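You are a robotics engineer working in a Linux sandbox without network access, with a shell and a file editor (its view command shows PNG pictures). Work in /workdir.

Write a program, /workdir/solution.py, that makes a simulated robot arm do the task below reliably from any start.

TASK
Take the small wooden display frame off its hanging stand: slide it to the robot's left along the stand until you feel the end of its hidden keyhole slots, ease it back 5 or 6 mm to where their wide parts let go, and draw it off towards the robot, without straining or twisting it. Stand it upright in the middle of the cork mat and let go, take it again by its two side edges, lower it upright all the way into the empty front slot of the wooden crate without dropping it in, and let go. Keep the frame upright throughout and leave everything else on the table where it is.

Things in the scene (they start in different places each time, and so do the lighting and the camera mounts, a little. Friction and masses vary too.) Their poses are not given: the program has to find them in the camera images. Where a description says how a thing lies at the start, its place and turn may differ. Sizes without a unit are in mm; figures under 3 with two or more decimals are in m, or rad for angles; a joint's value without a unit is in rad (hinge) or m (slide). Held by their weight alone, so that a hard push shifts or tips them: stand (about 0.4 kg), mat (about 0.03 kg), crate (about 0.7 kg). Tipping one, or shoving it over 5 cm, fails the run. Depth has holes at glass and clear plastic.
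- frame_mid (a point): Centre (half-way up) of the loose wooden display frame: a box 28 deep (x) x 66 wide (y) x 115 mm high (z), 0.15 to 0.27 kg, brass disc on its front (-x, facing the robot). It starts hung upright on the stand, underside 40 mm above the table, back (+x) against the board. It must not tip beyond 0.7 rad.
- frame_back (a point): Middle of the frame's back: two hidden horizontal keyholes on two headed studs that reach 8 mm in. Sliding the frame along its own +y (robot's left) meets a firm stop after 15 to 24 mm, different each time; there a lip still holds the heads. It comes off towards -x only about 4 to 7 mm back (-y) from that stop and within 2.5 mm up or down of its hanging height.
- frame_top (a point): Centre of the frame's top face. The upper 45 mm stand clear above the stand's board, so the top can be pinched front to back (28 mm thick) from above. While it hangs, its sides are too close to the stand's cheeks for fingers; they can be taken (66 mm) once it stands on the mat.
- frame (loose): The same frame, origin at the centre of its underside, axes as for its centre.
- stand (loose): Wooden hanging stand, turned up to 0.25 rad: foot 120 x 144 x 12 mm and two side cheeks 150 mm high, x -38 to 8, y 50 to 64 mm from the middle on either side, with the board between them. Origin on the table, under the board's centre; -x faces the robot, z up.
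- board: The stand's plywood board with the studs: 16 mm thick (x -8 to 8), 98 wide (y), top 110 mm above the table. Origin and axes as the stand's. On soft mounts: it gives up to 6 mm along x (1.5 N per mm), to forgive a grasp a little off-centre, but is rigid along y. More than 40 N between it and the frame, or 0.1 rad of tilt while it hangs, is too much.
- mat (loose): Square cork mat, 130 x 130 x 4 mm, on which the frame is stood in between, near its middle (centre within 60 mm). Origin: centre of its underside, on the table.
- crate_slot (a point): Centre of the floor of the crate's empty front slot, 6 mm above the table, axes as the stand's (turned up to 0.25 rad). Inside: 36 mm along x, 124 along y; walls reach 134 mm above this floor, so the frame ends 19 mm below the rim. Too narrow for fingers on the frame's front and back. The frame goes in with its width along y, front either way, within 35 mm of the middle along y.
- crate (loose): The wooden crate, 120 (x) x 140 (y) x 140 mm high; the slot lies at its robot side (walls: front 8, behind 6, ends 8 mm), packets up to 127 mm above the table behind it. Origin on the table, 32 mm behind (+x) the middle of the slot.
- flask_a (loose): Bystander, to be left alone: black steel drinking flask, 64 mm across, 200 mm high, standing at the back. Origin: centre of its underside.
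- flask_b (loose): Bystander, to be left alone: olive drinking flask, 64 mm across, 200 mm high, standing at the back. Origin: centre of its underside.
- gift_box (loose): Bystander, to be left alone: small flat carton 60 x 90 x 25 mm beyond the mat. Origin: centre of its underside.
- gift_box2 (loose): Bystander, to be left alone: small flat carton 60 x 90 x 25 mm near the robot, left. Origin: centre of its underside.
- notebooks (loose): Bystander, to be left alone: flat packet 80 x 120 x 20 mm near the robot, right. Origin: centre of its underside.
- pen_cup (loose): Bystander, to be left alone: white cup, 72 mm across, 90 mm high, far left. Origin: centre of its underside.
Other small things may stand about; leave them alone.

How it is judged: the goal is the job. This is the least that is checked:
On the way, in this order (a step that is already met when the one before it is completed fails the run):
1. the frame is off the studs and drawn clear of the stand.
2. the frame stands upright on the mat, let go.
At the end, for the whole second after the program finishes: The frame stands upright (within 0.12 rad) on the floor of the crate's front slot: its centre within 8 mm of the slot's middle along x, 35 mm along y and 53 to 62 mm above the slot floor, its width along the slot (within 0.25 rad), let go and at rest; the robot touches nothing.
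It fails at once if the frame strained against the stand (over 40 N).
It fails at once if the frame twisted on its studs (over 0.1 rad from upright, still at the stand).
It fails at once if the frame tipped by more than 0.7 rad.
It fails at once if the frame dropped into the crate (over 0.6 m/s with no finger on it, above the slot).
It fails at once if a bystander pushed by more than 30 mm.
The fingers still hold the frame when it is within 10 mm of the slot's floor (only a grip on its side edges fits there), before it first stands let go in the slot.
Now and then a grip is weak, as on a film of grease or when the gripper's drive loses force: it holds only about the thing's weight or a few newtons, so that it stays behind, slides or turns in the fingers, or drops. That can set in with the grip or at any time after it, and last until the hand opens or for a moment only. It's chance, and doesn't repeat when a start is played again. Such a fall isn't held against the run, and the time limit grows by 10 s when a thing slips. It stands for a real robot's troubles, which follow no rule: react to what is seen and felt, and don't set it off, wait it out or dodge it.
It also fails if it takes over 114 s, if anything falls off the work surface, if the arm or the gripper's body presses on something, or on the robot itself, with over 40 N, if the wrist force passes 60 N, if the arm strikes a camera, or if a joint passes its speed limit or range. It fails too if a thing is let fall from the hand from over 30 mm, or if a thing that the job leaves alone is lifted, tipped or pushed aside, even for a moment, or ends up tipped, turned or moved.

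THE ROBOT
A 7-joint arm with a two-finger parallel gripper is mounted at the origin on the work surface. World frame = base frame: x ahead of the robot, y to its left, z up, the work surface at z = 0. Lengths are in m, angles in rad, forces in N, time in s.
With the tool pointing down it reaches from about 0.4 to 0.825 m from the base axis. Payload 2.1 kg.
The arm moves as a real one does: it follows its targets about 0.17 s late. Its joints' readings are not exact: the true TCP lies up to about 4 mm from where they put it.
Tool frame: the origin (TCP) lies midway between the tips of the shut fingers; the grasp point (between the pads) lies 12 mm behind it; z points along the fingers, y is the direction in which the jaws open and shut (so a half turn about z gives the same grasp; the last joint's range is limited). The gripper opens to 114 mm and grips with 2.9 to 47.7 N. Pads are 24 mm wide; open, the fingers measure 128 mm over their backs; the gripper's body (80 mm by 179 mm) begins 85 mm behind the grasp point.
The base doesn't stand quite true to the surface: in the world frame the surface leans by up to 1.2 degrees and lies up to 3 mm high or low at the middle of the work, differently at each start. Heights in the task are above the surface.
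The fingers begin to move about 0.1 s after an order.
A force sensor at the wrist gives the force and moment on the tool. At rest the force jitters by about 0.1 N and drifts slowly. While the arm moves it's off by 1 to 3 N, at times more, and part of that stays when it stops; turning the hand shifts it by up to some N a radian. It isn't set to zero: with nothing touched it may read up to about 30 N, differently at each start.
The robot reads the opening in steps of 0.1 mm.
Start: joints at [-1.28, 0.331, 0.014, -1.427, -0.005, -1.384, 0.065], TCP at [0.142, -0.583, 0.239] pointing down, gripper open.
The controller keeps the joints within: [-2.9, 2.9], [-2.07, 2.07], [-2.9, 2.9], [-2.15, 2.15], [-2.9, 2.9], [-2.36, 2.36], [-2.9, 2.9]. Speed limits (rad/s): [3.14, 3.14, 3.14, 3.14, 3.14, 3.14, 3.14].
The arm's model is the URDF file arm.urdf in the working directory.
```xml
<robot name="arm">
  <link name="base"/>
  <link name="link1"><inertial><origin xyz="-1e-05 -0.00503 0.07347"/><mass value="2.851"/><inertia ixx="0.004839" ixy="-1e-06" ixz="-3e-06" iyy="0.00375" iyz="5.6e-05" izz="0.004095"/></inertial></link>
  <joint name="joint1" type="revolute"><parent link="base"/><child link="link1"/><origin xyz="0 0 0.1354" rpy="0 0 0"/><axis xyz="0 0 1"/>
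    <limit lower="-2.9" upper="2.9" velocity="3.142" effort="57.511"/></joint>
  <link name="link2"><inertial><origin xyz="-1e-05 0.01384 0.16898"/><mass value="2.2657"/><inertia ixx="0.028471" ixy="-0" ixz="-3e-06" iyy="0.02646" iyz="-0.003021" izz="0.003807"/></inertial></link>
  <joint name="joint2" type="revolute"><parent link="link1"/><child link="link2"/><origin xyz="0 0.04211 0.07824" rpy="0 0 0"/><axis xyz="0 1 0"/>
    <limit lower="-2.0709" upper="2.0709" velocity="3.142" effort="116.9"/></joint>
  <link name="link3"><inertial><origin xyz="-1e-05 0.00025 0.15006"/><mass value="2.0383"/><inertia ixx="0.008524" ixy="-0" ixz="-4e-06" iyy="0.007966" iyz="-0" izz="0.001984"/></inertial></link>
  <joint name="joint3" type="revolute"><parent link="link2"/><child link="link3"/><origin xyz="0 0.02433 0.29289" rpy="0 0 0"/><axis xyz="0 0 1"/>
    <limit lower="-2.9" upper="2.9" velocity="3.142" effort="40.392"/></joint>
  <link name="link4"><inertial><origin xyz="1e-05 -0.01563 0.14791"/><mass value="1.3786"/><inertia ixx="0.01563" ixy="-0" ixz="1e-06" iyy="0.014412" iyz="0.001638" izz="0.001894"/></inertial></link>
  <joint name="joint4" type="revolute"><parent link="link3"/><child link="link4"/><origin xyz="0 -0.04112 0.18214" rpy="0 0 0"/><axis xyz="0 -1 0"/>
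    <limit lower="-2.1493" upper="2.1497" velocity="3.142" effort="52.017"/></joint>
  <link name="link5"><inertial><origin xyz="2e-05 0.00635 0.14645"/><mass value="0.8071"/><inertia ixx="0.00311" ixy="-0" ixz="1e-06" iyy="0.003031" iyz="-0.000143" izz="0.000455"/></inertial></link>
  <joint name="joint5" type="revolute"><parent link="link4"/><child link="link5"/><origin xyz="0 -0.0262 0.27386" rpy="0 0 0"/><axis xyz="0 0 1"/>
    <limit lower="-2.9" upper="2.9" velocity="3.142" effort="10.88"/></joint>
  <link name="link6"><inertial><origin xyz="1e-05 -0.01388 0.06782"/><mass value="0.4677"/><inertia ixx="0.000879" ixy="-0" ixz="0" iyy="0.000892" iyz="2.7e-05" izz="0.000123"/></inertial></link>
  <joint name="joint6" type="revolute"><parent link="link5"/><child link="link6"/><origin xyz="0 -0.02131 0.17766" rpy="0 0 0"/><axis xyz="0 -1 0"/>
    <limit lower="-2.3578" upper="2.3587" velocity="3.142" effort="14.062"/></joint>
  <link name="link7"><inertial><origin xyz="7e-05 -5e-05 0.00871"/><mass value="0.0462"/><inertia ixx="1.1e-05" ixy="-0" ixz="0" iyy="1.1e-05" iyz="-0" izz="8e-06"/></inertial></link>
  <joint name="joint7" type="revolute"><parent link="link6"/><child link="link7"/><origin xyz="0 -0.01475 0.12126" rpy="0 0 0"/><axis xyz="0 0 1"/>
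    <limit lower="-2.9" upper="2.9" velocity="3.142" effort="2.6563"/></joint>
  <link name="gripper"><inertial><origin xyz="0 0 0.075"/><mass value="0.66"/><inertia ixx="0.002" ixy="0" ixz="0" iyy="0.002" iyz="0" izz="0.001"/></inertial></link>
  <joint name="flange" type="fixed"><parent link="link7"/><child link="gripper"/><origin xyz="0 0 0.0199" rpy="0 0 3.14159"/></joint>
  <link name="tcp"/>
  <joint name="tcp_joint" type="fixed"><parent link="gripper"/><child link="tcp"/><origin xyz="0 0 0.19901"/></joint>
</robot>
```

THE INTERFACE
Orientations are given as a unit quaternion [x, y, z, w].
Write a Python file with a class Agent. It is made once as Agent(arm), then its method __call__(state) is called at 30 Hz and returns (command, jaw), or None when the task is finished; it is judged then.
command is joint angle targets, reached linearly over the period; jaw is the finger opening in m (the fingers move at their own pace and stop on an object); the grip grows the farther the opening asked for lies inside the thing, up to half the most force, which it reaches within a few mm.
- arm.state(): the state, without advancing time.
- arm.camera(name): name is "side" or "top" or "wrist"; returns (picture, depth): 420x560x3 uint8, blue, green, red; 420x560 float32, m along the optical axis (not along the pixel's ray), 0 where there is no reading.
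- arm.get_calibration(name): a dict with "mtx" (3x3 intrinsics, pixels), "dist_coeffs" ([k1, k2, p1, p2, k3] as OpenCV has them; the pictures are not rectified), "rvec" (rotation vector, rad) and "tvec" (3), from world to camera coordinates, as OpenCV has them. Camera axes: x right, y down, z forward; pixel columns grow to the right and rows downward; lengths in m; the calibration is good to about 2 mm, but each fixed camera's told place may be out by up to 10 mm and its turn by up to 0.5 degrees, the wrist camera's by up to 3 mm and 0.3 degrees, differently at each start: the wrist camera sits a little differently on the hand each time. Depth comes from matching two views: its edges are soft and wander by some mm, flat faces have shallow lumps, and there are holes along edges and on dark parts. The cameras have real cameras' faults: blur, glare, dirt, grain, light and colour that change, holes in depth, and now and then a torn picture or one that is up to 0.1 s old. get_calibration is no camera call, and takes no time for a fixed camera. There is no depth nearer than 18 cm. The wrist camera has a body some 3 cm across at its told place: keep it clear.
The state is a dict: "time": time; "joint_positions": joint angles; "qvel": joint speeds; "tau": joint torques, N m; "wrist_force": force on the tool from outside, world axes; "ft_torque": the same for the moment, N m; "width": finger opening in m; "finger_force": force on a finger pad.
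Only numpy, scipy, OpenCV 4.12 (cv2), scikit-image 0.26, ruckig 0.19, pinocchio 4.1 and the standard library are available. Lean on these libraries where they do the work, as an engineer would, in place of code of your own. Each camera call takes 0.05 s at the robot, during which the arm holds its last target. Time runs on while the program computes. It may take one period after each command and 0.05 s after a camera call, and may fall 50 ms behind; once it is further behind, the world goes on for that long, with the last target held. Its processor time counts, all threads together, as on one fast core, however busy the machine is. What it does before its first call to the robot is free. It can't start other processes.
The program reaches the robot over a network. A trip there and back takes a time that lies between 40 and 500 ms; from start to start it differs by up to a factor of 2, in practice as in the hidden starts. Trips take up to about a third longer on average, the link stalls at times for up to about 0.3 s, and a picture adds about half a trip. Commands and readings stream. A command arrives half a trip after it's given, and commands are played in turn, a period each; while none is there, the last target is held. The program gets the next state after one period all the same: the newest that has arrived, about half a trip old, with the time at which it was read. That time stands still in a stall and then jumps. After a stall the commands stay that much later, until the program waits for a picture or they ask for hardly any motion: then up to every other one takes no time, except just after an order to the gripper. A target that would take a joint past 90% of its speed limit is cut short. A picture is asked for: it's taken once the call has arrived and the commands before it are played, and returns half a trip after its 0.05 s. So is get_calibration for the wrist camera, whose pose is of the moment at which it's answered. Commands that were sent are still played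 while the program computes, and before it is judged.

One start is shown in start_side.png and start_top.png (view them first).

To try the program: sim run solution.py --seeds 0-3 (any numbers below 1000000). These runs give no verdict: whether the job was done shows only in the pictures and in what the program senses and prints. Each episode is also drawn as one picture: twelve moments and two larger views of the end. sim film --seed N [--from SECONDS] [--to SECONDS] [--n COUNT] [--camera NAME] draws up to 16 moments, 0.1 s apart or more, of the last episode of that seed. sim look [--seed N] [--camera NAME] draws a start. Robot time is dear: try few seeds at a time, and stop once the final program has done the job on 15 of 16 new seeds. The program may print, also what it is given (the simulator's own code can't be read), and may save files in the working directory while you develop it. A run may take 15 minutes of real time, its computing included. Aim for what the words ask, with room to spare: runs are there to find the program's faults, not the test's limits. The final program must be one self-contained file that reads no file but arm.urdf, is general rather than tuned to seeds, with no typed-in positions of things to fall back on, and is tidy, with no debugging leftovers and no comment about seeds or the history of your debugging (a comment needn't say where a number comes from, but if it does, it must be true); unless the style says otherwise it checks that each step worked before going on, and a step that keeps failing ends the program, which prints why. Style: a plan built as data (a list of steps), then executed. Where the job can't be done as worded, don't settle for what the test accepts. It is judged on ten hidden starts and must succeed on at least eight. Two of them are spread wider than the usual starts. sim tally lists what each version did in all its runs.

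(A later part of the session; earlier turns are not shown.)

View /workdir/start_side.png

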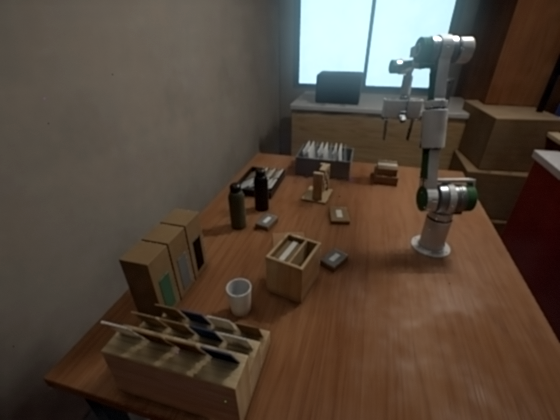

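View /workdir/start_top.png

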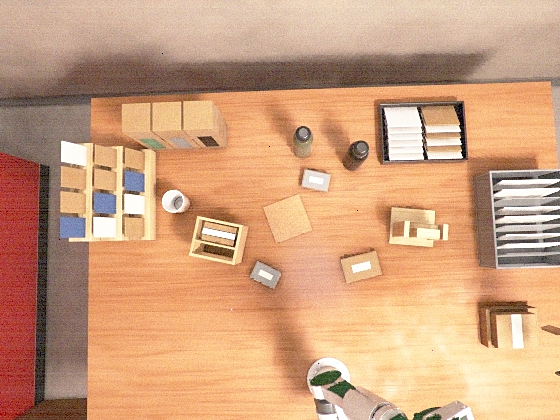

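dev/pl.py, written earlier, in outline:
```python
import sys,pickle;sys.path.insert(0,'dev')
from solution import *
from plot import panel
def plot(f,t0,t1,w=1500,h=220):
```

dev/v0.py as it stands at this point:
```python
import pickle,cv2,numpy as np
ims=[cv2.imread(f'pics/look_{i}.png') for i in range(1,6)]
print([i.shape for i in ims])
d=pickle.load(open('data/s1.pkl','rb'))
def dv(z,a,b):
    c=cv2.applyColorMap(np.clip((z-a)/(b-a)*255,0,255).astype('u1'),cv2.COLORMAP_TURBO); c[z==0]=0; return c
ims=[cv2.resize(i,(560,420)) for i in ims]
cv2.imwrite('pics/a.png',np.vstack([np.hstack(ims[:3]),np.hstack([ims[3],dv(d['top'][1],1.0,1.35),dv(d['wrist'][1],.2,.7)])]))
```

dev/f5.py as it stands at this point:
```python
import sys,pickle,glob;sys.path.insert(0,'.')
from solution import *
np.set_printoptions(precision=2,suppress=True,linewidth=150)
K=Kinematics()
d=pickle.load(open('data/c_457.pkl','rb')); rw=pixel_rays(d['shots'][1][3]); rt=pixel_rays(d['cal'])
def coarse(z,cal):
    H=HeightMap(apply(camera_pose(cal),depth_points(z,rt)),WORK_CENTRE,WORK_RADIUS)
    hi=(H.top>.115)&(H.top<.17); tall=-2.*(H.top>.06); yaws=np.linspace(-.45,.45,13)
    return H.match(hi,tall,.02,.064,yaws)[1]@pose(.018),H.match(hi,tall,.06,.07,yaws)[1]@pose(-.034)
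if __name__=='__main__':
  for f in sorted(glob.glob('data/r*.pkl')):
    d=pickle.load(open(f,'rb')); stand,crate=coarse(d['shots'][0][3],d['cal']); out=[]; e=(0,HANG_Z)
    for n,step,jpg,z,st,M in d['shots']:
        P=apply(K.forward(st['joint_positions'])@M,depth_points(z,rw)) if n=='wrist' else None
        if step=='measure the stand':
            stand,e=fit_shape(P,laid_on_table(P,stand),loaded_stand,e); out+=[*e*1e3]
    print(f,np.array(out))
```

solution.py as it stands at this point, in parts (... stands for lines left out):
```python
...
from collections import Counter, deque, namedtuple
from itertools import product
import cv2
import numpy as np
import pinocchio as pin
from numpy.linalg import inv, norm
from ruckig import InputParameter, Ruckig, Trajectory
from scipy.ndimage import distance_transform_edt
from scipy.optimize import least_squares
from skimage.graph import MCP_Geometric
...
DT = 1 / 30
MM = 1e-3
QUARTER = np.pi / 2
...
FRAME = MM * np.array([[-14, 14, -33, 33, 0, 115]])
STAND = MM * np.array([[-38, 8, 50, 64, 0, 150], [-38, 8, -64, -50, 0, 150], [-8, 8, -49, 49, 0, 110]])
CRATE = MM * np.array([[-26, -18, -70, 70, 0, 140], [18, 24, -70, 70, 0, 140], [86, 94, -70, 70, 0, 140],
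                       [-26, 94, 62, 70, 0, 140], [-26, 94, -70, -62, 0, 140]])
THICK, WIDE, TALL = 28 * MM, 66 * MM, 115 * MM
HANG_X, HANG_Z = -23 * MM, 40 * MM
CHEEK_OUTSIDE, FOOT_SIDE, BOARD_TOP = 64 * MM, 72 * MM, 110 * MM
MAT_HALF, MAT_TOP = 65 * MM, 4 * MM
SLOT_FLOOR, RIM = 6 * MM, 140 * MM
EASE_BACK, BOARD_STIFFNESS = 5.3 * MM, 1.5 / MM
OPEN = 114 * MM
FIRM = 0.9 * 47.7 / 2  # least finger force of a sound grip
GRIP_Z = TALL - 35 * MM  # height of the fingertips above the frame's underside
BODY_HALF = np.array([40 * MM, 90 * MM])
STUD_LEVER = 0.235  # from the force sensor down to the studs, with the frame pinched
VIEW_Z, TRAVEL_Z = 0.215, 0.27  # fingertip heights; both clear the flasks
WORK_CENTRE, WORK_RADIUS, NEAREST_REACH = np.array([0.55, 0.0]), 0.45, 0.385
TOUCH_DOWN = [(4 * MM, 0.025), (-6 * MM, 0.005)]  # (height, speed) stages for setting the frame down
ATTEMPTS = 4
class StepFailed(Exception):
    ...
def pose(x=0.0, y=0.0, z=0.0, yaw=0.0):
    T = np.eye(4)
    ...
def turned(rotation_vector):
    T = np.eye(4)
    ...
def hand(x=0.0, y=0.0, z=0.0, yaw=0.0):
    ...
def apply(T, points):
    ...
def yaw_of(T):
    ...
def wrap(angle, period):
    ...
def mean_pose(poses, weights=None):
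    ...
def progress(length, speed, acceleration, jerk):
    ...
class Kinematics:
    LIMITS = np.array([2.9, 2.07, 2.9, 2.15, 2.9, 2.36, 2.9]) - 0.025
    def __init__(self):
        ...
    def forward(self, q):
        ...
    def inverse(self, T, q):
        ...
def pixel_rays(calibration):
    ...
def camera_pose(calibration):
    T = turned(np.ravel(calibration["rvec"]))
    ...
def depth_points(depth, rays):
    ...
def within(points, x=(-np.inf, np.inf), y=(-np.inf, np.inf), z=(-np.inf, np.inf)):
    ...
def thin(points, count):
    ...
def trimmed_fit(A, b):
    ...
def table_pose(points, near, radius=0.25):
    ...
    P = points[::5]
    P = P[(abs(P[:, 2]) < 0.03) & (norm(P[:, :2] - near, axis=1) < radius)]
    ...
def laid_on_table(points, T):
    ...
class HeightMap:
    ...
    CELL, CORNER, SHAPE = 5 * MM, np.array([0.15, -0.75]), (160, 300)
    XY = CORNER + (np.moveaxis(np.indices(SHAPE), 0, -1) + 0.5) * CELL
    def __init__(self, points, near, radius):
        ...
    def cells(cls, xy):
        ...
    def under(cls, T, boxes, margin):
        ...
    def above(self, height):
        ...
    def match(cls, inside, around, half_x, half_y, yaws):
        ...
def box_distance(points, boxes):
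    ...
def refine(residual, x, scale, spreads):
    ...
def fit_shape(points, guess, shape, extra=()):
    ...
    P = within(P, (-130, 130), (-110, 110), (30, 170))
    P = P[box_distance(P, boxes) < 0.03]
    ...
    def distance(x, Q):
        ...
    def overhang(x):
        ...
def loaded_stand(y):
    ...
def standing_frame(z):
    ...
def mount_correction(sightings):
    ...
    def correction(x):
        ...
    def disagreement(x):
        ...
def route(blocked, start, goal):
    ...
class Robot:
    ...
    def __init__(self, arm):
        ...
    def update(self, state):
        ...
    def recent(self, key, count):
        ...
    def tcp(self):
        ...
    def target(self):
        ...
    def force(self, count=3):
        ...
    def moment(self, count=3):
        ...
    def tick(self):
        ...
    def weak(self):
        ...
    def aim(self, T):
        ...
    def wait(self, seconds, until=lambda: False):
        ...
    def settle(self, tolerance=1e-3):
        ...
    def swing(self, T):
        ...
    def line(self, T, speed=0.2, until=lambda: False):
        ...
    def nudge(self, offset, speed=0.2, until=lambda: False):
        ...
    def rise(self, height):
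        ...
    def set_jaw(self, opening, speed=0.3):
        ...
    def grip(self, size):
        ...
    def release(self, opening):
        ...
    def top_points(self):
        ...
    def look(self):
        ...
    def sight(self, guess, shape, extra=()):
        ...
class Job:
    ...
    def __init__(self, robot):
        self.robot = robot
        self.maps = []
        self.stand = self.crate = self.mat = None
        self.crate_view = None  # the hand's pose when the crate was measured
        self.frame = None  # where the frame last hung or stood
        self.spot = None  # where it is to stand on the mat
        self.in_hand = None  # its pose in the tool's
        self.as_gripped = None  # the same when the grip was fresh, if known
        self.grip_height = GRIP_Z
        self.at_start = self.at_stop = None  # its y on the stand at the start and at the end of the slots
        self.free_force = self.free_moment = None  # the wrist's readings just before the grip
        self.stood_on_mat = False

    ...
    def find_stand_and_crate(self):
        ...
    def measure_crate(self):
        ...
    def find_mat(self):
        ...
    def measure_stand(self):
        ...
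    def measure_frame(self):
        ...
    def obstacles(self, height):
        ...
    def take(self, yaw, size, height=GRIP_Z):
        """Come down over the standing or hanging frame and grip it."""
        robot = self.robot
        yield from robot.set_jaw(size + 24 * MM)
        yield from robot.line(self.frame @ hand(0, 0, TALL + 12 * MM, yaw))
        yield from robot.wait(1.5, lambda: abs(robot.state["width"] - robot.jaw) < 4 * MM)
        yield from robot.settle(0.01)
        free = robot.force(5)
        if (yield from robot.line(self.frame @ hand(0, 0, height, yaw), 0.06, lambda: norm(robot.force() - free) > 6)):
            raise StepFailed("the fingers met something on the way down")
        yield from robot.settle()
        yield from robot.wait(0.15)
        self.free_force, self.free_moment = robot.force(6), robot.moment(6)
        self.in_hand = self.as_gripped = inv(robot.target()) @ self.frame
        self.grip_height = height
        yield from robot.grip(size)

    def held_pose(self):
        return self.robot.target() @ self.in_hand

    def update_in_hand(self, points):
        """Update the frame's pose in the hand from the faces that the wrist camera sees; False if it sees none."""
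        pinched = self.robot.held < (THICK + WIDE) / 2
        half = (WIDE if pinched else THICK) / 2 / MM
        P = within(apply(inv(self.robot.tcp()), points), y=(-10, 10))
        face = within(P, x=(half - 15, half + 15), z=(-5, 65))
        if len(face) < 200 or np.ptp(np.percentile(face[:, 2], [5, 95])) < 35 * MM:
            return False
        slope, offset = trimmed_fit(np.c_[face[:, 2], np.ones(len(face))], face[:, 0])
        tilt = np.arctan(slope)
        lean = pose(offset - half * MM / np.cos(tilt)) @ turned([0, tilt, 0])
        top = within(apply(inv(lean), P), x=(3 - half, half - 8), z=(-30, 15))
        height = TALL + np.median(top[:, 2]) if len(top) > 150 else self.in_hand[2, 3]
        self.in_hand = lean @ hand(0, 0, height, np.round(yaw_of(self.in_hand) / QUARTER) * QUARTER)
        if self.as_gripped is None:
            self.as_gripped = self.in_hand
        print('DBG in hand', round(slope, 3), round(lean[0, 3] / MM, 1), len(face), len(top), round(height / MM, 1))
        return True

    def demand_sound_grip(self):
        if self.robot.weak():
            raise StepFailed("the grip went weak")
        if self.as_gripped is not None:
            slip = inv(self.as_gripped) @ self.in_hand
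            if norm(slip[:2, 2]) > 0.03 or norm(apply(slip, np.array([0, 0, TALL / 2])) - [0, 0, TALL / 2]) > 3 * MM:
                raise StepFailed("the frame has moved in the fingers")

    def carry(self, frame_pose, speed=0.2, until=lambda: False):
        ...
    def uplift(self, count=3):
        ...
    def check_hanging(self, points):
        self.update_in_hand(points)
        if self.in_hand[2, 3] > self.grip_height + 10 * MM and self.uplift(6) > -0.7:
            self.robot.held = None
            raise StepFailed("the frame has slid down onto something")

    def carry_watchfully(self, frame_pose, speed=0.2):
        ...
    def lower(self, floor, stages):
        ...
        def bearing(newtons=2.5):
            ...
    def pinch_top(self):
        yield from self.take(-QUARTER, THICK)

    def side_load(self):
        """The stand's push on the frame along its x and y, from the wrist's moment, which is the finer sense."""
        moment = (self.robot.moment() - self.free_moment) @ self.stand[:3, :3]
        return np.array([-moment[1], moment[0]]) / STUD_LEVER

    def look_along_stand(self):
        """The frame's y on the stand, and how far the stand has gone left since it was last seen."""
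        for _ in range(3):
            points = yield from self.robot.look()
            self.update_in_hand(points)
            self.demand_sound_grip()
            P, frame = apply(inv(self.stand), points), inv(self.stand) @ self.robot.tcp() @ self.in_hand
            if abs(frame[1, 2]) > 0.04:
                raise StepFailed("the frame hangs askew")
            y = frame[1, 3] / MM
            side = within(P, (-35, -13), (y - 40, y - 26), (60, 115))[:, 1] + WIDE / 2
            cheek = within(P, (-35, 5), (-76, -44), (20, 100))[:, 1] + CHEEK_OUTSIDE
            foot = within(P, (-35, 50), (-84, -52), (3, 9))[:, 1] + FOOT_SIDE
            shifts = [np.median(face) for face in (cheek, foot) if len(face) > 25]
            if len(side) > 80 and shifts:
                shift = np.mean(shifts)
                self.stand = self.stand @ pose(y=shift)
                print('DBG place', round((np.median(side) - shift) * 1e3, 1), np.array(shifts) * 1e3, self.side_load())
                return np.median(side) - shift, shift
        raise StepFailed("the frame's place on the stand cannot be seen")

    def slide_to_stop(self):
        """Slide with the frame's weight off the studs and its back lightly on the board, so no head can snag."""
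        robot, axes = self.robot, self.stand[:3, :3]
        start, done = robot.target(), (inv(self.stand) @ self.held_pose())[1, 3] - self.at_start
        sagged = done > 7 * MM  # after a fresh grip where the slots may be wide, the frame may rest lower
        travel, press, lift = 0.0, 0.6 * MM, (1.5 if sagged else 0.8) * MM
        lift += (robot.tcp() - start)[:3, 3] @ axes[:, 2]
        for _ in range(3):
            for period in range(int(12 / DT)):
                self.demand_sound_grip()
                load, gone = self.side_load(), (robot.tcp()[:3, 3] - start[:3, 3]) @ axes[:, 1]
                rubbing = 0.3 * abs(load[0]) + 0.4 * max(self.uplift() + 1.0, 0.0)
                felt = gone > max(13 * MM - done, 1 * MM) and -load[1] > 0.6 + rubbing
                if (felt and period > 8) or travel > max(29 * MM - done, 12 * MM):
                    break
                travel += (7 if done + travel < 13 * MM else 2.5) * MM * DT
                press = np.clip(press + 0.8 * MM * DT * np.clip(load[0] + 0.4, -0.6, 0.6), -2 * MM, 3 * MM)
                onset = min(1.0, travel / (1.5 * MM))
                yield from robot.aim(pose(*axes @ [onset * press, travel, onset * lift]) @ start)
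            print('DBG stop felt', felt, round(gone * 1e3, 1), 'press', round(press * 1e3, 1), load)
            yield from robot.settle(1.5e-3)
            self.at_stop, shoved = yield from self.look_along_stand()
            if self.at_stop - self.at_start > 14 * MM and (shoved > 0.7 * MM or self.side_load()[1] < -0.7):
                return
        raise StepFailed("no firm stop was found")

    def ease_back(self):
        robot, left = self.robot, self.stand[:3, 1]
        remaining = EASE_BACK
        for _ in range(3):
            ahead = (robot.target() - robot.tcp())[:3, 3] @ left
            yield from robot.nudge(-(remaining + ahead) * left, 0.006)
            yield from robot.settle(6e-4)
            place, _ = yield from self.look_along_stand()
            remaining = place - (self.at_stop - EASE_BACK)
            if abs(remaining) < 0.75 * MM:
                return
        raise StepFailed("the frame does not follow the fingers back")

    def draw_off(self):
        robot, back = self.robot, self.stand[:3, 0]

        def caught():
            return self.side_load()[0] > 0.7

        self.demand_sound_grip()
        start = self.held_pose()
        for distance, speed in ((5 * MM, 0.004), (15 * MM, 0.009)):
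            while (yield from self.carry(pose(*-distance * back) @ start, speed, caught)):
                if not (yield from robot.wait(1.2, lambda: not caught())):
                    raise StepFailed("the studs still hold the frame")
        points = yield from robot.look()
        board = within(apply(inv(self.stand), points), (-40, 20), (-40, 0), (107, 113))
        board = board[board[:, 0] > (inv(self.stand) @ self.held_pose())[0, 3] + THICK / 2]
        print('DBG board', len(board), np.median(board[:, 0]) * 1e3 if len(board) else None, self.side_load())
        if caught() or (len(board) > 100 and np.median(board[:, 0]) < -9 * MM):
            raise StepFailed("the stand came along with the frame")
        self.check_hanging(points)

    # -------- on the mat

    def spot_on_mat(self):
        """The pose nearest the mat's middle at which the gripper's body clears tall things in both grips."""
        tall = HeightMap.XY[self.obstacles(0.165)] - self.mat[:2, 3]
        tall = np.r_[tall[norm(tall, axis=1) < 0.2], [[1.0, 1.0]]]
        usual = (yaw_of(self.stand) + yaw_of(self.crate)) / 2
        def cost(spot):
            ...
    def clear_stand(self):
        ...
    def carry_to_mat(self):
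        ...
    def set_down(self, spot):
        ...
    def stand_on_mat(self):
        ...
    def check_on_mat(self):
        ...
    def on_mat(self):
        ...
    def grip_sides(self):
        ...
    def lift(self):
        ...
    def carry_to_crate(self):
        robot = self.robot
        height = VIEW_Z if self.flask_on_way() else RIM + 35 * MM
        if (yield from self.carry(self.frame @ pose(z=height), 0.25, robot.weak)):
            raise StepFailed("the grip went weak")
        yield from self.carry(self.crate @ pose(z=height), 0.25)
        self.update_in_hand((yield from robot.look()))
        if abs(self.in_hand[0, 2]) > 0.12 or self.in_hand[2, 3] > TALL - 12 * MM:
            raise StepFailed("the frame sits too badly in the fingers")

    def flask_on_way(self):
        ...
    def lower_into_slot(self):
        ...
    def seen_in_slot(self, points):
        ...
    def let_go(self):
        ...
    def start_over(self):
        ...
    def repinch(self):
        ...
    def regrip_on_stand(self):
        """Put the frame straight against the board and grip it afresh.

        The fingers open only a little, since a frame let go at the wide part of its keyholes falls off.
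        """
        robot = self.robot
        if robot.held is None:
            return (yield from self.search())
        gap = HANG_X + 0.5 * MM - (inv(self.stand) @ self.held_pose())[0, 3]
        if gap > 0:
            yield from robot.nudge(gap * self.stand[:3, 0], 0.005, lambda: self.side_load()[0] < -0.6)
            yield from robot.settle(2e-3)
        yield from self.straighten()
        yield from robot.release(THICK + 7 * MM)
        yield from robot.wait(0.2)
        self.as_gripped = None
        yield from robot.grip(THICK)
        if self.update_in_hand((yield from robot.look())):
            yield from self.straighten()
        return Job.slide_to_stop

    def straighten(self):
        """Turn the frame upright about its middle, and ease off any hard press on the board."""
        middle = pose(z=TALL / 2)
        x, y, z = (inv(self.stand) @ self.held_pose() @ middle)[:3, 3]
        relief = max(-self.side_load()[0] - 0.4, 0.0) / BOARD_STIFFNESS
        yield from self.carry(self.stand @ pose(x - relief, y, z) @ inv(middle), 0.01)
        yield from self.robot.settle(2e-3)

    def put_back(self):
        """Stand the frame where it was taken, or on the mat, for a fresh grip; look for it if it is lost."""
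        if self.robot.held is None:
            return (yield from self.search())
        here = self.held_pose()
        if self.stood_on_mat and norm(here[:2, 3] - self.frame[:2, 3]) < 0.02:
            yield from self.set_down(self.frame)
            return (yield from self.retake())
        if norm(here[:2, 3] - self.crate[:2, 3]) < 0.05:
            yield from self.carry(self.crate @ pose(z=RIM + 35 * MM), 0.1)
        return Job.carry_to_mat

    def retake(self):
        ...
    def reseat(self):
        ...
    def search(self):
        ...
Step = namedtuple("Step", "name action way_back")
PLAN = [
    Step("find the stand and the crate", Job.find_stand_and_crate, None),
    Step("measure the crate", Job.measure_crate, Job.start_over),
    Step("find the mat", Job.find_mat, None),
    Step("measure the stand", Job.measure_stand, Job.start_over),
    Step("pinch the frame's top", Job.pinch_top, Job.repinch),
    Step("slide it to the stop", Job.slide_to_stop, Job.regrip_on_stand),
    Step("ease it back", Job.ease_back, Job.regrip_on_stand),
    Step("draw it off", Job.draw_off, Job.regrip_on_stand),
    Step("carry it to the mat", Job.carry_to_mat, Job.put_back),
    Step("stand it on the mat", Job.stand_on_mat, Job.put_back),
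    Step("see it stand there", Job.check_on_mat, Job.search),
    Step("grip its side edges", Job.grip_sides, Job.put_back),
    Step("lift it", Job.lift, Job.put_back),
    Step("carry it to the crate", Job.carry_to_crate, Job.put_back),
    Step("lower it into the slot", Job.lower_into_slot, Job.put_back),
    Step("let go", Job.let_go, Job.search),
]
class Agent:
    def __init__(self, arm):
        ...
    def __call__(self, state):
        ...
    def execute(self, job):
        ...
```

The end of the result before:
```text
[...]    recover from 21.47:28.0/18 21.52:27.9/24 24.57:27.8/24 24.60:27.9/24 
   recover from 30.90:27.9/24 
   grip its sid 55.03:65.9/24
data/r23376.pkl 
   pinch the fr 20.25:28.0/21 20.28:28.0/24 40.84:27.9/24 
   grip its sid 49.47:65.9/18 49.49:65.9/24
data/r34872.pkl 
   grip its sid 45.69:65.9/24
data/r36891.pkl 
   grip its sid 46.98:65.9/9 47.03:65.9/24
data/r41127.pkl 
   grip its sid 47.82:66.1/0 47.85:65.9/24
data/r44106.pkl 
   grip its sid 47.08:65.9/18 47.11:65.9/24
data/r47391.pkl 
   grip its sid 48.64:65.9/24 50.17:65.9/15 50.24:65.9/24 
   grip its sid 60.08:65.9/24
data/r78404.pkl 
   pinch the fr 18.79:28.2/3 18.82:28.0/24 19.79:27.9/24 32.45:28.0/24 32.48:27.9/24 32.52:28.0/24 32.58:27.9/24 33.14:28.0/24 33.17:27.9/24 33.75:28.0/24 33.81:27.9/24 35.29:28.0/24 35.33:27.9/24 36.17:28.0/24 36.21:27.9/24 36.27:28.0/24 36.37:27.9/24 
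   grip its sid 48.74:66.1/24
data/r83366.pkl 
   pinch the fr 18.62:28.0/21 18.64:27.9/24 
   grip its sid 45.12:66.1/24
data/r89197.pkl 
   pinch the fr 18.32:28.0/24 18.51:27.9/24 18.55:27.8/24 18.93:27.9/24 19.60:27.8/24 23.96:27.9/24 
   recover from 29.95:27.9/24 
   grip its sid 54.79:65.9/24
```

```bash
cd /workdir; python - <<'E'
import sys;sys.path.insert(0,'dev')
from pl import *
ims=[plot('89197',17.8,33,w=1000,h=250),plot('23037',17.8,35,w=1000,h=250),plot('41127',*span('41127','slide it','ease'),w=1000,h=250),plot('83366',*span('83366','slide it','ease'),w=1000,h=250)]
cv2.imwrite('pics/a.png',np.vstack([np.hstack(ims[:2]),np.hstack(ims[2:])]))
E
```

View /workdir/pics/a.png

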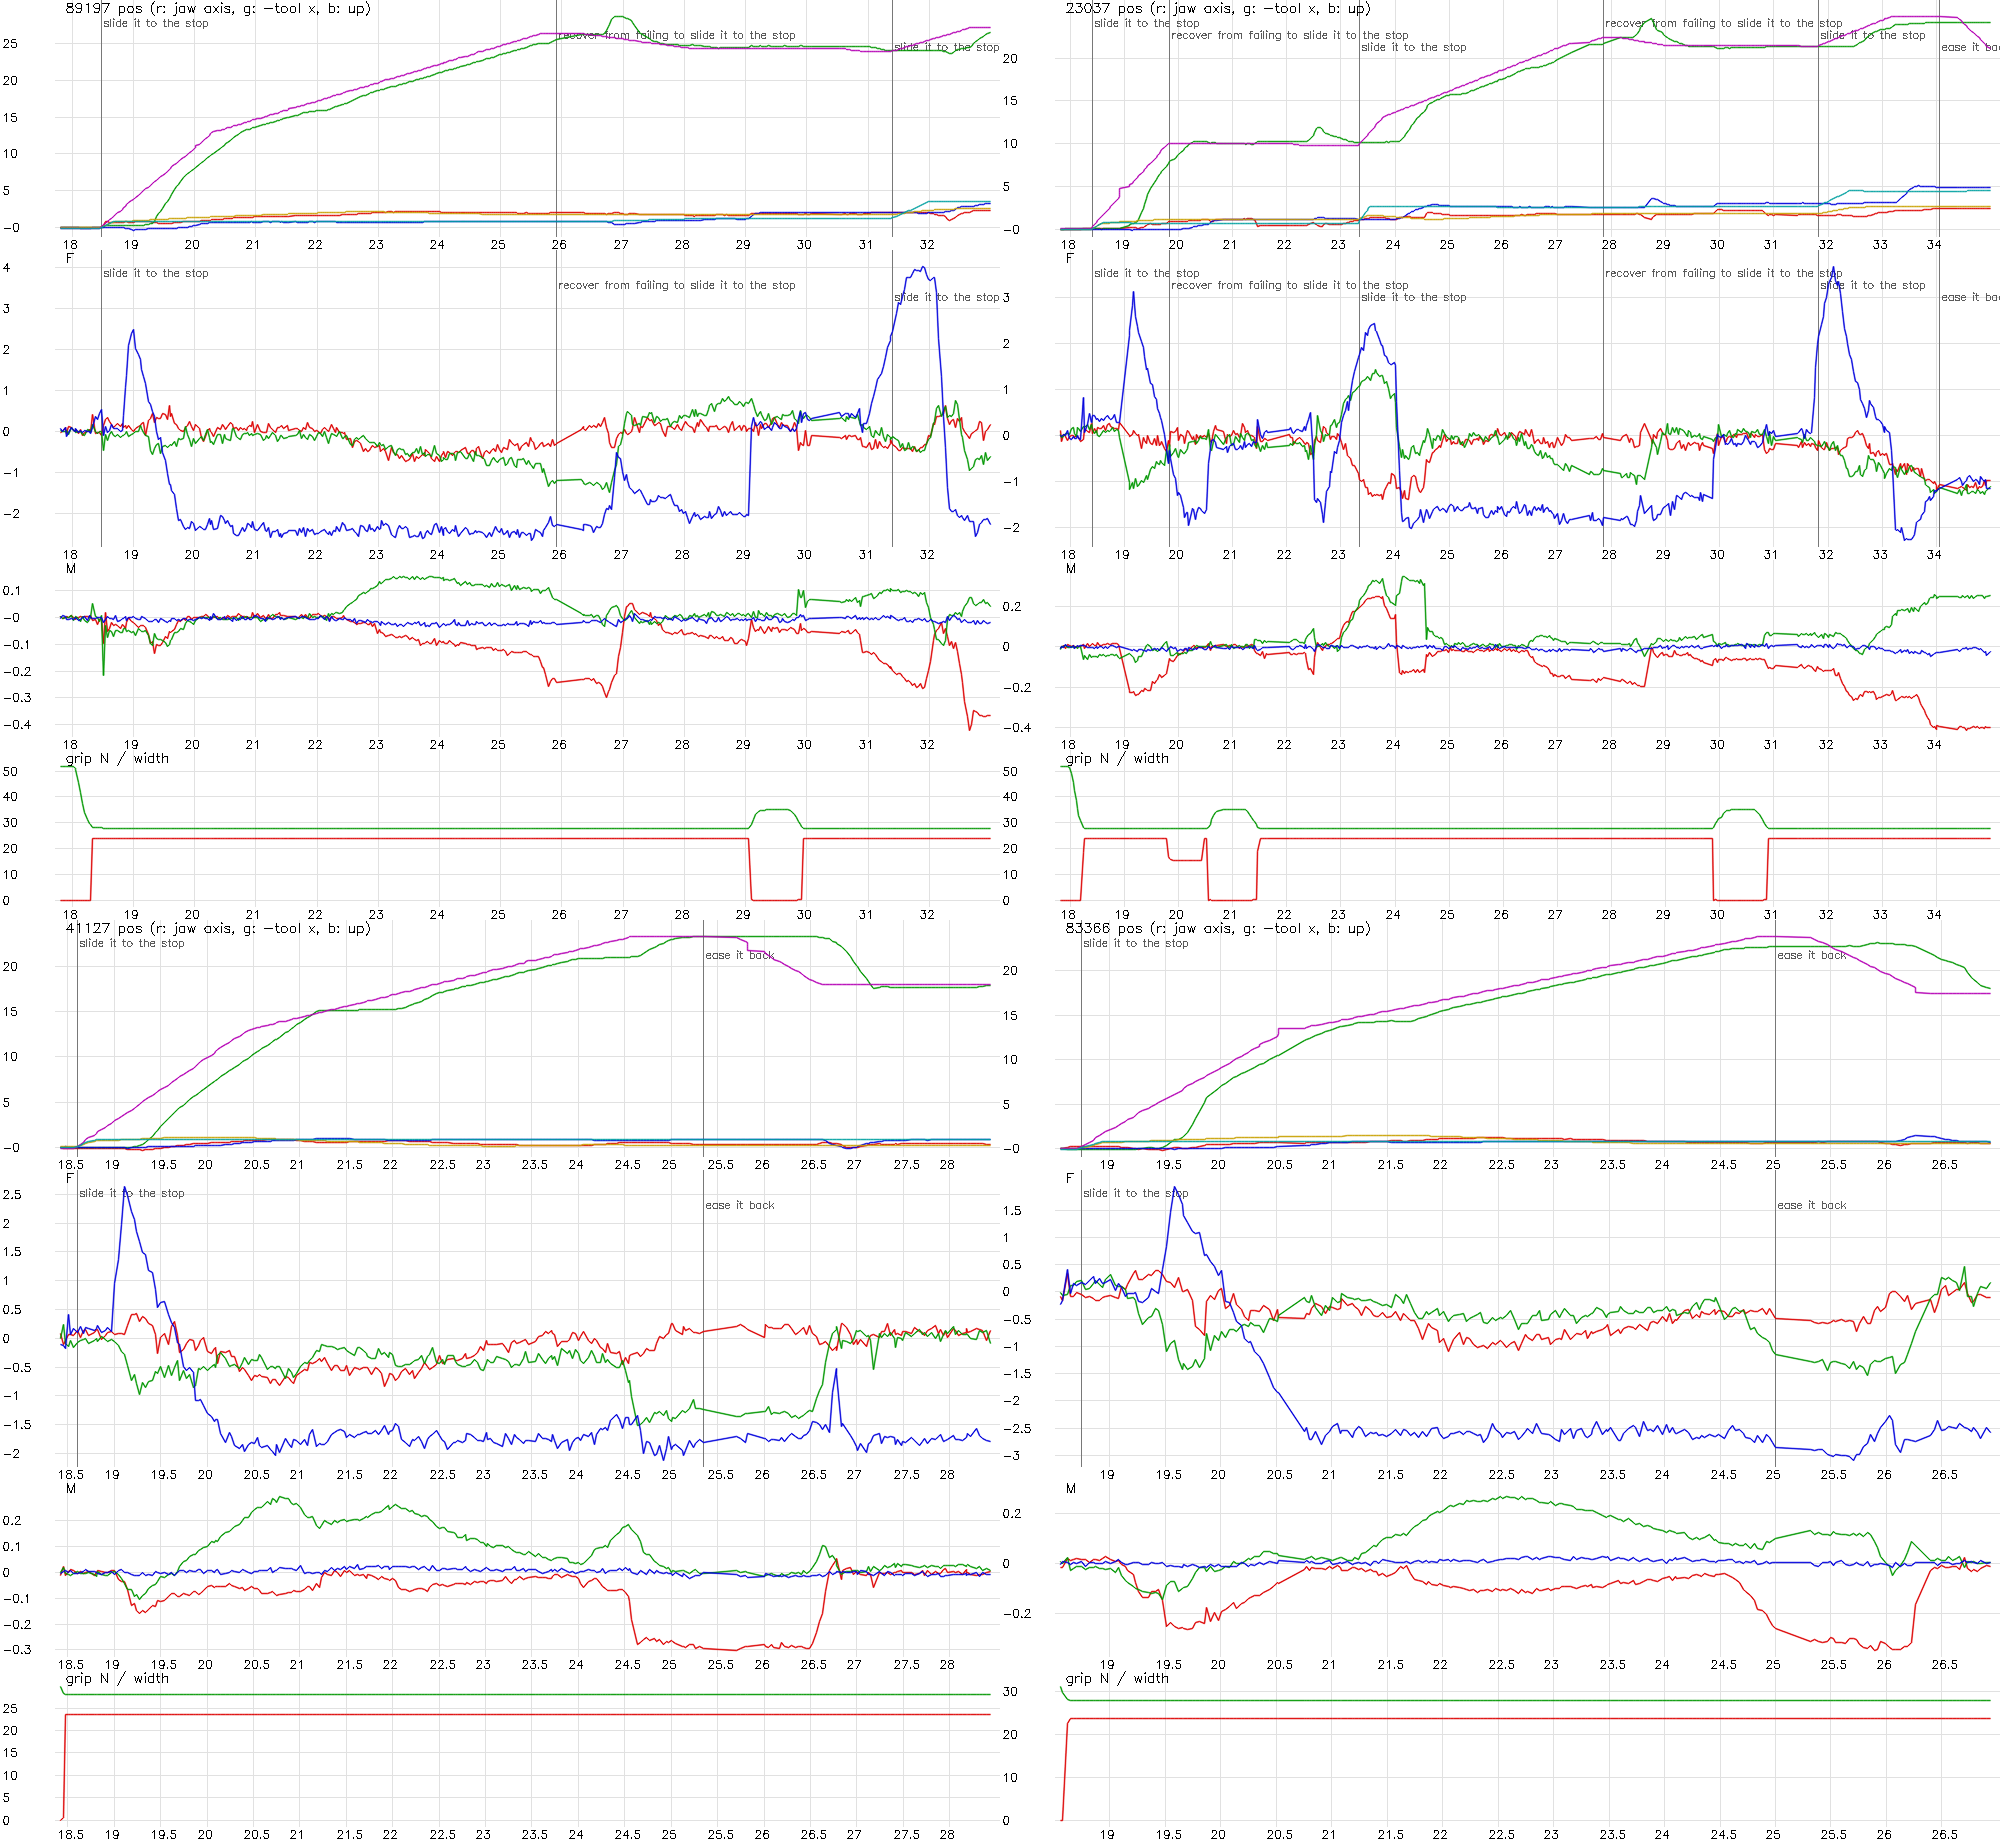

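```bash
cd /workdir; python - <<'E'
s=open('solution.py').read()
def rep(a,b):
    global s
    assert s.count(a)==1,(s.count(a),a)
    s=s.replace(a,b)
def between(a,b,new):
    global s
    i=s.index(a); j=s.index(b,i); s=s[:i]+new+s[j:]
between("    def look_along_stand","    def draw_off",'''    def look_along_stand(self):
        """The frame's y on the stand (None if unseen), and how far the stand has gone left since it was last seen."""
        points = yield from self.robot.look()
        self.update_in_hand(points)
        self.demand_sound_grip()
        P, frame = apply(inv(self.stand), points), inv(self.stand) @ self.robot.tcp() @ self.in_hand
        if abs(frame[1, 2]) > 0.04:
            raise StepFailed("the frame hangs askew")
        y = frame[1, 3] / MM
        side = within(P, (-35, -13), (y - 40, y - 26), (60, 115))[:, 1] + WIDE / 2
        cheek = within(P, (-35, 5), (-76, -44), (20, 100))[:, 1] + CHEEK_OUTSIDE
        foot = within(P, (-35, 50), (-84, -52), (3, 9))[:, 1] + FOOT_SIDE
        shifts = [np.median(face) for face in (cheek, foot) if len(face) > 25]
        if len(side) < 80 or not shifts:
            return None, 0.0
        self.stand = self.stand @ pose(y=np.mean(shifts))
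        print('DBG place', round((np.median(side) - np.mean(shifts)) * 1e3, 1), np.array(shifts) * 1e3, self.side_load())
        return np.median(side) - np.mean(shifts), np.mean(shifts)

    def place_on_stand(self):
        """The frame's y on the stand as seen, or else as the hand has it."""
        for _ in range(2):
            place, _ = yield from self.look_along_stand()
            if place is not None:
                return place
        return (inv(self.stand) @ self.robot.tcp() @ self.in_hand)[1, 3]

    def blocked(self):
        """Whether the slide meets more than rubbing on the board and the studs accounts for."""
        into, along = self.side_load()
        return -along > 0.55 + 0.35 * abs(into) + 0.4 * max(self.uplift() + 1.0, 0.0)

    def slide_to_stop(self):
        """Slide with the frame's weight off the studs and its back lightly on the board, so no head can snag.

        Near the stop it goes in short stages with a look after each, because a slippery grip lets the frame
        twist before the stop is felt.
        """
        robot, axes = self.robot, self.stand[:3, :3]
        start, done = robot.target(), (inv(self.stand) @ self.held_pose())[1, 3] - self.at_start
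        sagged = done > 7 * MM  # after a fresh grip where the slots may be wide, the frame may rest lower
        lift = (1.5 if sagged else 0.8) * MM + (robot.tcp() - start)[:3, 3] @ axes[:, 2]
        travel, press = 0.0, 0.5 * MM

        def felt():
            gone = (robot.tcp() - start)[:3, 3] @ axes[:, 1]
            return gone > max(13 * MM - done, 0.7 * MM) and self.blocked()

        while travel < max(30 * MM - done, 12 * MM):
            stage_end, stopped = max(travel + 3 * MM, 13 * MM - done), False
            while travel < stage_end and not stopped:
                self.demand_sound_grip()
                travel += (7 if done + travel < 13 * MM else 4.5) * MM * DT
                press += 0.8 * MM * DT * np.clip(self.side_load()[0] + 0.3, -0.6, 0.6)
                onset = min(1.0, travel / (1.5 * MM))
                yield from robot.aim(pose(*axes @ [onset * press, travel, onset * lift]) @ start)
                stopped = felt()
            _, shoved = yield from self.look_along_stand()
            if stopped or (yield from robot.wait(0.1, felt)) or (shoved > 1.5 * MM and travel > 15 * MM):
                yield from robot.settle(1.5e-3)
                pressing = self.blocked()
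                before = self.stand
                self.at_stop = yield from self.place_on_stand()
                shoved += (inv(before) @ self.stand)[1, 3]
                print('DBG stop felt', stopped, pressing, round(travel * 1e3, 1), 'press', round(press * 1e3, 1), round(shoved * 1e3, 1))
                if self.at_stop - self.at_start > 14 * MM and (pressing or shoved > 1 * MM):
                    return
        raise StepFailed("no firm stop was found")

    def ease_back(self):
        robot, left = self.robot, self.stand[:3, 1]
        remaining = EASE_BACK
        for _ in range(3):
            ahead = (robot.target() - robot.tcp())[:3, 3] @ left
            yield from robot.nudge(-(remaining + ahead) * left, 0.006)
            yield from robot.settle(6e-4)
            remaining = (yield from self.place_on_stand()) - (self.at_stop - EASE_BACK)
            if abs(remaining) < 0.75 * MM:
                return
        raise StepFailed("the frame does not follow the fingers back")

''')
rep('''        lean = pose(offset - half * MM / np.cos(tilt)) @ turned([0, tilt, 0])
''','''        lean = turned([0, tilt, 0]) @ pose(offset * np.cos(tilt) - half * MM)
''')
rep("if len(top) > 150 else self.in_hand[2, 3]","if len(top) > 150 else self.grip_height()")
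rep("        self.grip_height = height\n","")
rep("        self.grip_height = GRIP_Z\n","")
rep('''    def update_in_hand(self''','''    def grip_height(self):
        """The height of the fingertips above the frame's underside."""
        return inv(self.in_hand)[2, 3]

    def update_in_hand(self''')
rep('''        self.update_in_hand(points)
        if self.in_hand[2, 3] > self.grip_height + 10 * MM and''','''        before = self.grip_height()
        self.update_in_hand(points)
        if self.grip_height() > before + 8 * MM and''')
rep("self.in_hand[2, 3] > TALL - 12 * MM","self.grip_height() > TALL - 12 * MM")
rep("norm(slip[:2, 2]) > 0.03 or","norm(slip[:2, 2]) > 0.028 or")
rep('''        yield from self.straighten()
        yield from robot.release(THICK + 7 * MM)''','''        yield from robot.release(THICK + 7 * MM)''')
rep('''        if self.update_in_hand((yield from robot.look())):
            yield from self.straighten()
        return Job.slide_to_stop''','''        resting = HANG_Z - 1 * MM - (inv(self.stand) @ robot.tcp() @ self.in_hand)[2, 3]
        self.in_hand = self.in_hand @ pose(z=resting)
        if self.update_in_hand((yield from robot.look())):
            yield from self.straighten()
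        return Job.slide_to_stop''')
between("    def straighten","    def put_back",'''    def straighten(self):
        """Turn the frame upright about its middle, and ease off any hard press on the board."""
        middle = pose(z=TALL / 2)
        now = inv(self.stand) @ self.held_pose() @ middle
        relief = max(-self.side_load()[0] - 0.4, 0.0) / BOARD_STIFFNESS
        if abs(now[1, 2]) > 0.015 or relief > 0.3 * MM:
            yield from self.carry(self.stand @ pose(*now[:3, 3] - [relief, 1 * MM, -1 * MM]) @ inv(middle), 0.008)
            yield from self.robot.settle(2e-3)

''')
rep('''"""Put the frame straight against the board and grip it afresh.''','''"""Put the frame back against the board and grip it afresh.''')
rep('''        lift = (1.5 if sagged else 0.8) * MM + (robot.tcp() - start)[:3, 3] @ axes[:, 2]
''','''        lift = HANG_Z + (1.0 if sagged else 0.8) * MM - (inv(self.stand) @ self.held_pose())[2, 3]
''')
rep('''        sagged = done > 7 * MM  # after a fresh grip where the slots may be wide, the frame may rest lower
        lift = HANG_Z + (1.0 if sagged else 0.8) * MM -''','''        lift = HANG_Z + 0.8 * MM -''')
rep("resting = HANG_Z - 1 * MM - (inv","resting = HANG_Z - 1 * MM - (inv")
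open('solution.py','w').write(s)
E
cat > dev/f7.py <<'E'
import sys;sys.path.insert(0,'dev')
from f5 import *
for f in sorted(glob.glob('data/r*.pkl')+glob.glob('old/r*.pkl')):
    d=pickle.load(open(f,'rb'))
    H=HeightMap(apply(camera_pose(d['cal']),depth_points(d['shots'][0][3],rt)),WORK_CENTRE,WORK_RADIUS)
    hi=(H.top>.115)&(H.top<.17); tall=-2.*(H.top>.06); yaws=np.linspace(-.45,.45,13); out=[]
    for a,b in ((.02,.064),(.06,.07)):
        s,T=H.match(hi,tall,a,b,yaws); m=norm(H.XY-T[:2,3],axis=2)>.1; s2,T2=H.match(hi&m,tall,a,b,yaws); out+=[s,s2,*T[:2,3],*T2[:2,3]]
    P=apply(camera_pose(d['cal']),depth_points(d['shots'][0][3],rt)); P=P[(P[:,2]>.165)&(P[:,0]>.3)&(P[:,2]<.5)&(P[:,0]<1)&(P[:,1]>-.62)]
    best=(9,)
    for st,c,step in d['log'][::6]:
        L=apply(inv(K.forward(st['joint_positions'])),P[::3])
        dd=box_distance(L,np.array([[-40,40,-90,90,-200,-97],[67,97,-15,15,-193,-163]])*MM).min()
        if dd<best[0] and st['time']>3: best=(round(dd,3),step)
    print(f,np.array(out),best)
E
OMP_NUM_THREADS=1 python dev/f7.py
```

```text
data/r09146.pkl [ 0.64  0.27  0.48  0.39  0.57 -0.17  0.63  0.25  0.53 -0.16  0.45  0.39] (np.float64(0.092), 'stand it on the mat')
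data/r09796.pkl [ 0.66  0.11  0.55 -0.38  0.59  0.2   0.57  0.26  0.59  0.2   0.54 -0.38] (np.float64(0.161), 'let go')
data/r23037.pkl [ 0.67  0.24  0.55 -0.32  0.57  0.2   0.58  0.27  0.56  0.2   0.54 -0.33] (np.float64(0.049), 'recover from failing to slide it to the stop')
data/r23376.pkl [ 0.61  0.35  0.46 -0.35  0.5   0.25  0.57  0.25  0.47  0.25  0.44 -0.35] (np.float64(0.069), 'stand it on the mat')
data/r34872.pkl [ 0.62  0.2   0.51  0.21  0.57 -0.36  0.62  0.22  0.53 -0.36  0.49  0.21] (np.float64(0.126), 'stand it on the mat')
data/r36891.pkl [ 0.59  0.15  0.48  0.18  0.51 -0.38  0.51  0.25  0.49 -0.39  0.45  0.18] (np.float64(0.097), 'stand it on the mat')
data/r41127.pkl [ 0.7   0.18  0.55  0.35  0.63 -0.21  0.59  0.27  0.59 -0.2   0.53  0.35] (np.float64(0.12), 'slide it to the stop')
data/r44106.pkl [ 0.64  0.3   0.56 -0.37  0.6   0.18  0.56  0.27  0.56  0.18  0.57 -0.37] (np.float64(0.088), 'stand it on the mat')
data/r47391.pkl [ 0.68  0.28  0.46 -0.24  0.48  0.33  0.54  0.24  0.46  0.33  0.43 -0.24] (np.float64(0.042), 'stand it on the mat')
data/r78404.pkl [ 0.65  0.15  0.53  0.26  0.74  0.11  0.52  0.23  0.5  -0.37  0.51  0.25] (np.float64(0.054), 'slide it to the stop')
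data/r83366.pkl [ 0.64  0.22  0.54 -0.3   0.56  0.25  0.61  0.25  0.53  0.25  0.52 -0.3 ] (np.float64(0.177), 'stand it on the mat')
data/r89197.pkl [ 0.73  0.19  0.56  0.38  0.63 -0.24  0.61  0.27  0.59 -0.25  0.57  0.38] (np.float64(0.109), 'stand it on the mat')
old/r04050.pkl [ 0.72  0.2   0.48  0.36  0.54 -0.17  0.55  0.28  0.51 -0.18  0.46  0.36] (np.float64(0.054), 'slide')
old/r09480.pkl [ 0.75  0.24  0.58 -0.24  0.64  0.31  0.63  0.3   0.6   0.32  0.55 -0.24] (np.float64(0.114), 'back')
old/r11419.pkl [ 0.77  0.12  0.6   0.37  0.62 -0.22  0.63  0.34  0.59 -0.22  0.58  0.37] (np.float64(0.083), 'ease it back')
old/r13131.pkl [ 0.71  0.25  0.46 -0.37  0.52  0.23  0.5   0.28  0.49  0.23  0.46 -0.38] (np.float64(0.172), 'grip its side edges')
old/r18953.pkl [ 0.72  0.23  0.51 -0.31  0.62  0.25  0.64  0.28  0.58  0.26  0.48 -0.31] (np.float64(0.106), 'stand it on the mat')
old/r22320.pkl [ 0.68  0.26  0.54  0.26  0.63 -0.36  0.64  0.27  0.59 -0.36  0.51  0.27] (np.float64(0.15), 'stand it on the mat')
old/r24444.pkl [ 0.66  0.2   0.54 -0.27  0.66  0.32  0.63  0.27  0.62  0.34  0.52 -0.28] (np.float64(0.062), 'stand it on the mat')
old/r24546.pkl [ 0.63  0.26  0.5   0.34  0.59 -0.22  0.63  0.22  0.55 -0.22  0.5   0.36] (np.float64(0.105), 'stand it on the mat')
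old/r25530.pkl [ 0.68  0.2   0.54 -0.35  0.61  0.23  0.61  0.28  0.57  0.22  0.54 -0.36] (np.float64(0.056), "pinch the frame's top")
old/r28867.pkl [ 0.62  0.26  0.45 -0.21  0.48  0.41  0.56  0.25  0.46  0.42  0.42 -0.21] (np.float64(0.144), 'stand it on the mat')
old/r29718.pkl [ 0.68  0.21  0.6   0.38  0.65 -0.18  0.58  0.27  0.61 -0.18  0.58  0.38] (np.float64(0.101), 'slide it to the stop')
old/r38913.pkl [ 0.76  0.26  0.46  0.39  0.5  -0.24  0.62  0.28  0.47 -0.25  0.44  0.39] (np.float64(0.037), 'recover from failing to lift it')
old/r42245.pkl [ 0.72  0.22  0.51 -0.31  0.56  0.3   0.66  0.25  0.52  0.3   0.5  -0.32] (np.float64(0.047), "pinch the frame's top")
old/r44997.pkl [ 0.69  0.16  0.51 -0.31  0.56  0.3   0.61  0.26  0.52  0.3   0.48 -0.32] (np.float64(0.045), "pinch the frame's top")
old/r47331.pkl [ 0.65  0.18  0.61  0.25  0.63 -0.34  0.58  0.26  0.6  -0.35  0.6   0.25] (np.float64(0.093), 'ease it back')
old/r47828.pkl [ 0.69  0.25  0.46  0.39  0.51 -0.24  0.59  0.26  0.47 -0.24  0.44  0.39] (np.float64(0.038), 'grip its side edges')
old/r48768.pkl [ 0.62  0.2   0.54  0.33  0.62 -0.23  0.65  0.23  0.58 -0.22  0.52  0.34] (np.float64(0.048), 'back')
old/r53485.pkl [ 0.61  0.23  0.61  0.24  0.63 -0.34  0.59  0.25  0.6  -0.35  0.59  0.24] (np.float64(0.089), 'ease it back')
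old/r54343.pkl [ 0.65  0.22  0.52 -0.29  0.57  0.32  0.65  0.25  0.53  0.32  0.49 -0.29] (np.float64(0.053), "pinch the frame's top")
old/r57507.pkl [ 0.69  0.18  0.54 -0.35  0.61  0.23  0.59  0.28  0.57  0.22  0.54 -0.36] (np.float64(0.094), 'see it stand there')
old/r59041.pkl [ 0.67  0.21  0.41  0.21  0.47 -0.35  0.59  0.24  0.43 -0.34  0.38  0.21] (np.float64(0.223), 'slide it to the stop')
old/r61631.pkl [ 0.68  0.23  0.45 -0.25  0.53  0.33  0.62  0.26  0.49  0.33  0.42 -0.26] (np.float64(0.218), 'measure the crate')
old/r65065.pkl [ 0.65  0.24  0.41  0.21  0.47 -0.34  0.53  0.23  0.43 -0.34  0.38  0.21] (np.float64(0.126), 'carry it to the mat')
old/r76302.pkl [ 0.57  0.22  0.53 -0.34  0.54  0.24  0.66  0.25  0.51  0.25  0.52 -0.35] (np.float64(0.196), 'recover from failing to carry it to the mat')
old/r86730.pkl [ 0.65  0.18  0.52 -0.21  0.58  0.34  0.65  0.26  0.55  0.34  0.49 -0.21] (np.float64(0.09), 'stand it on the mat')
old/r91716.pkl [ 0.7   0.27  0.49  0.24  0.49 -0.32  0.54  0.25  0.47 -0.33  0.46  0.24] (np.float64(0.023), 'stand it on the mat')
old/r94639.pkl [ 0.61  0.24  0.46 -0.21  0.53  0.41  0.63  0.26  0.49  0.41  0.43 -0.21] (np.float64(0.275), 'back')
```

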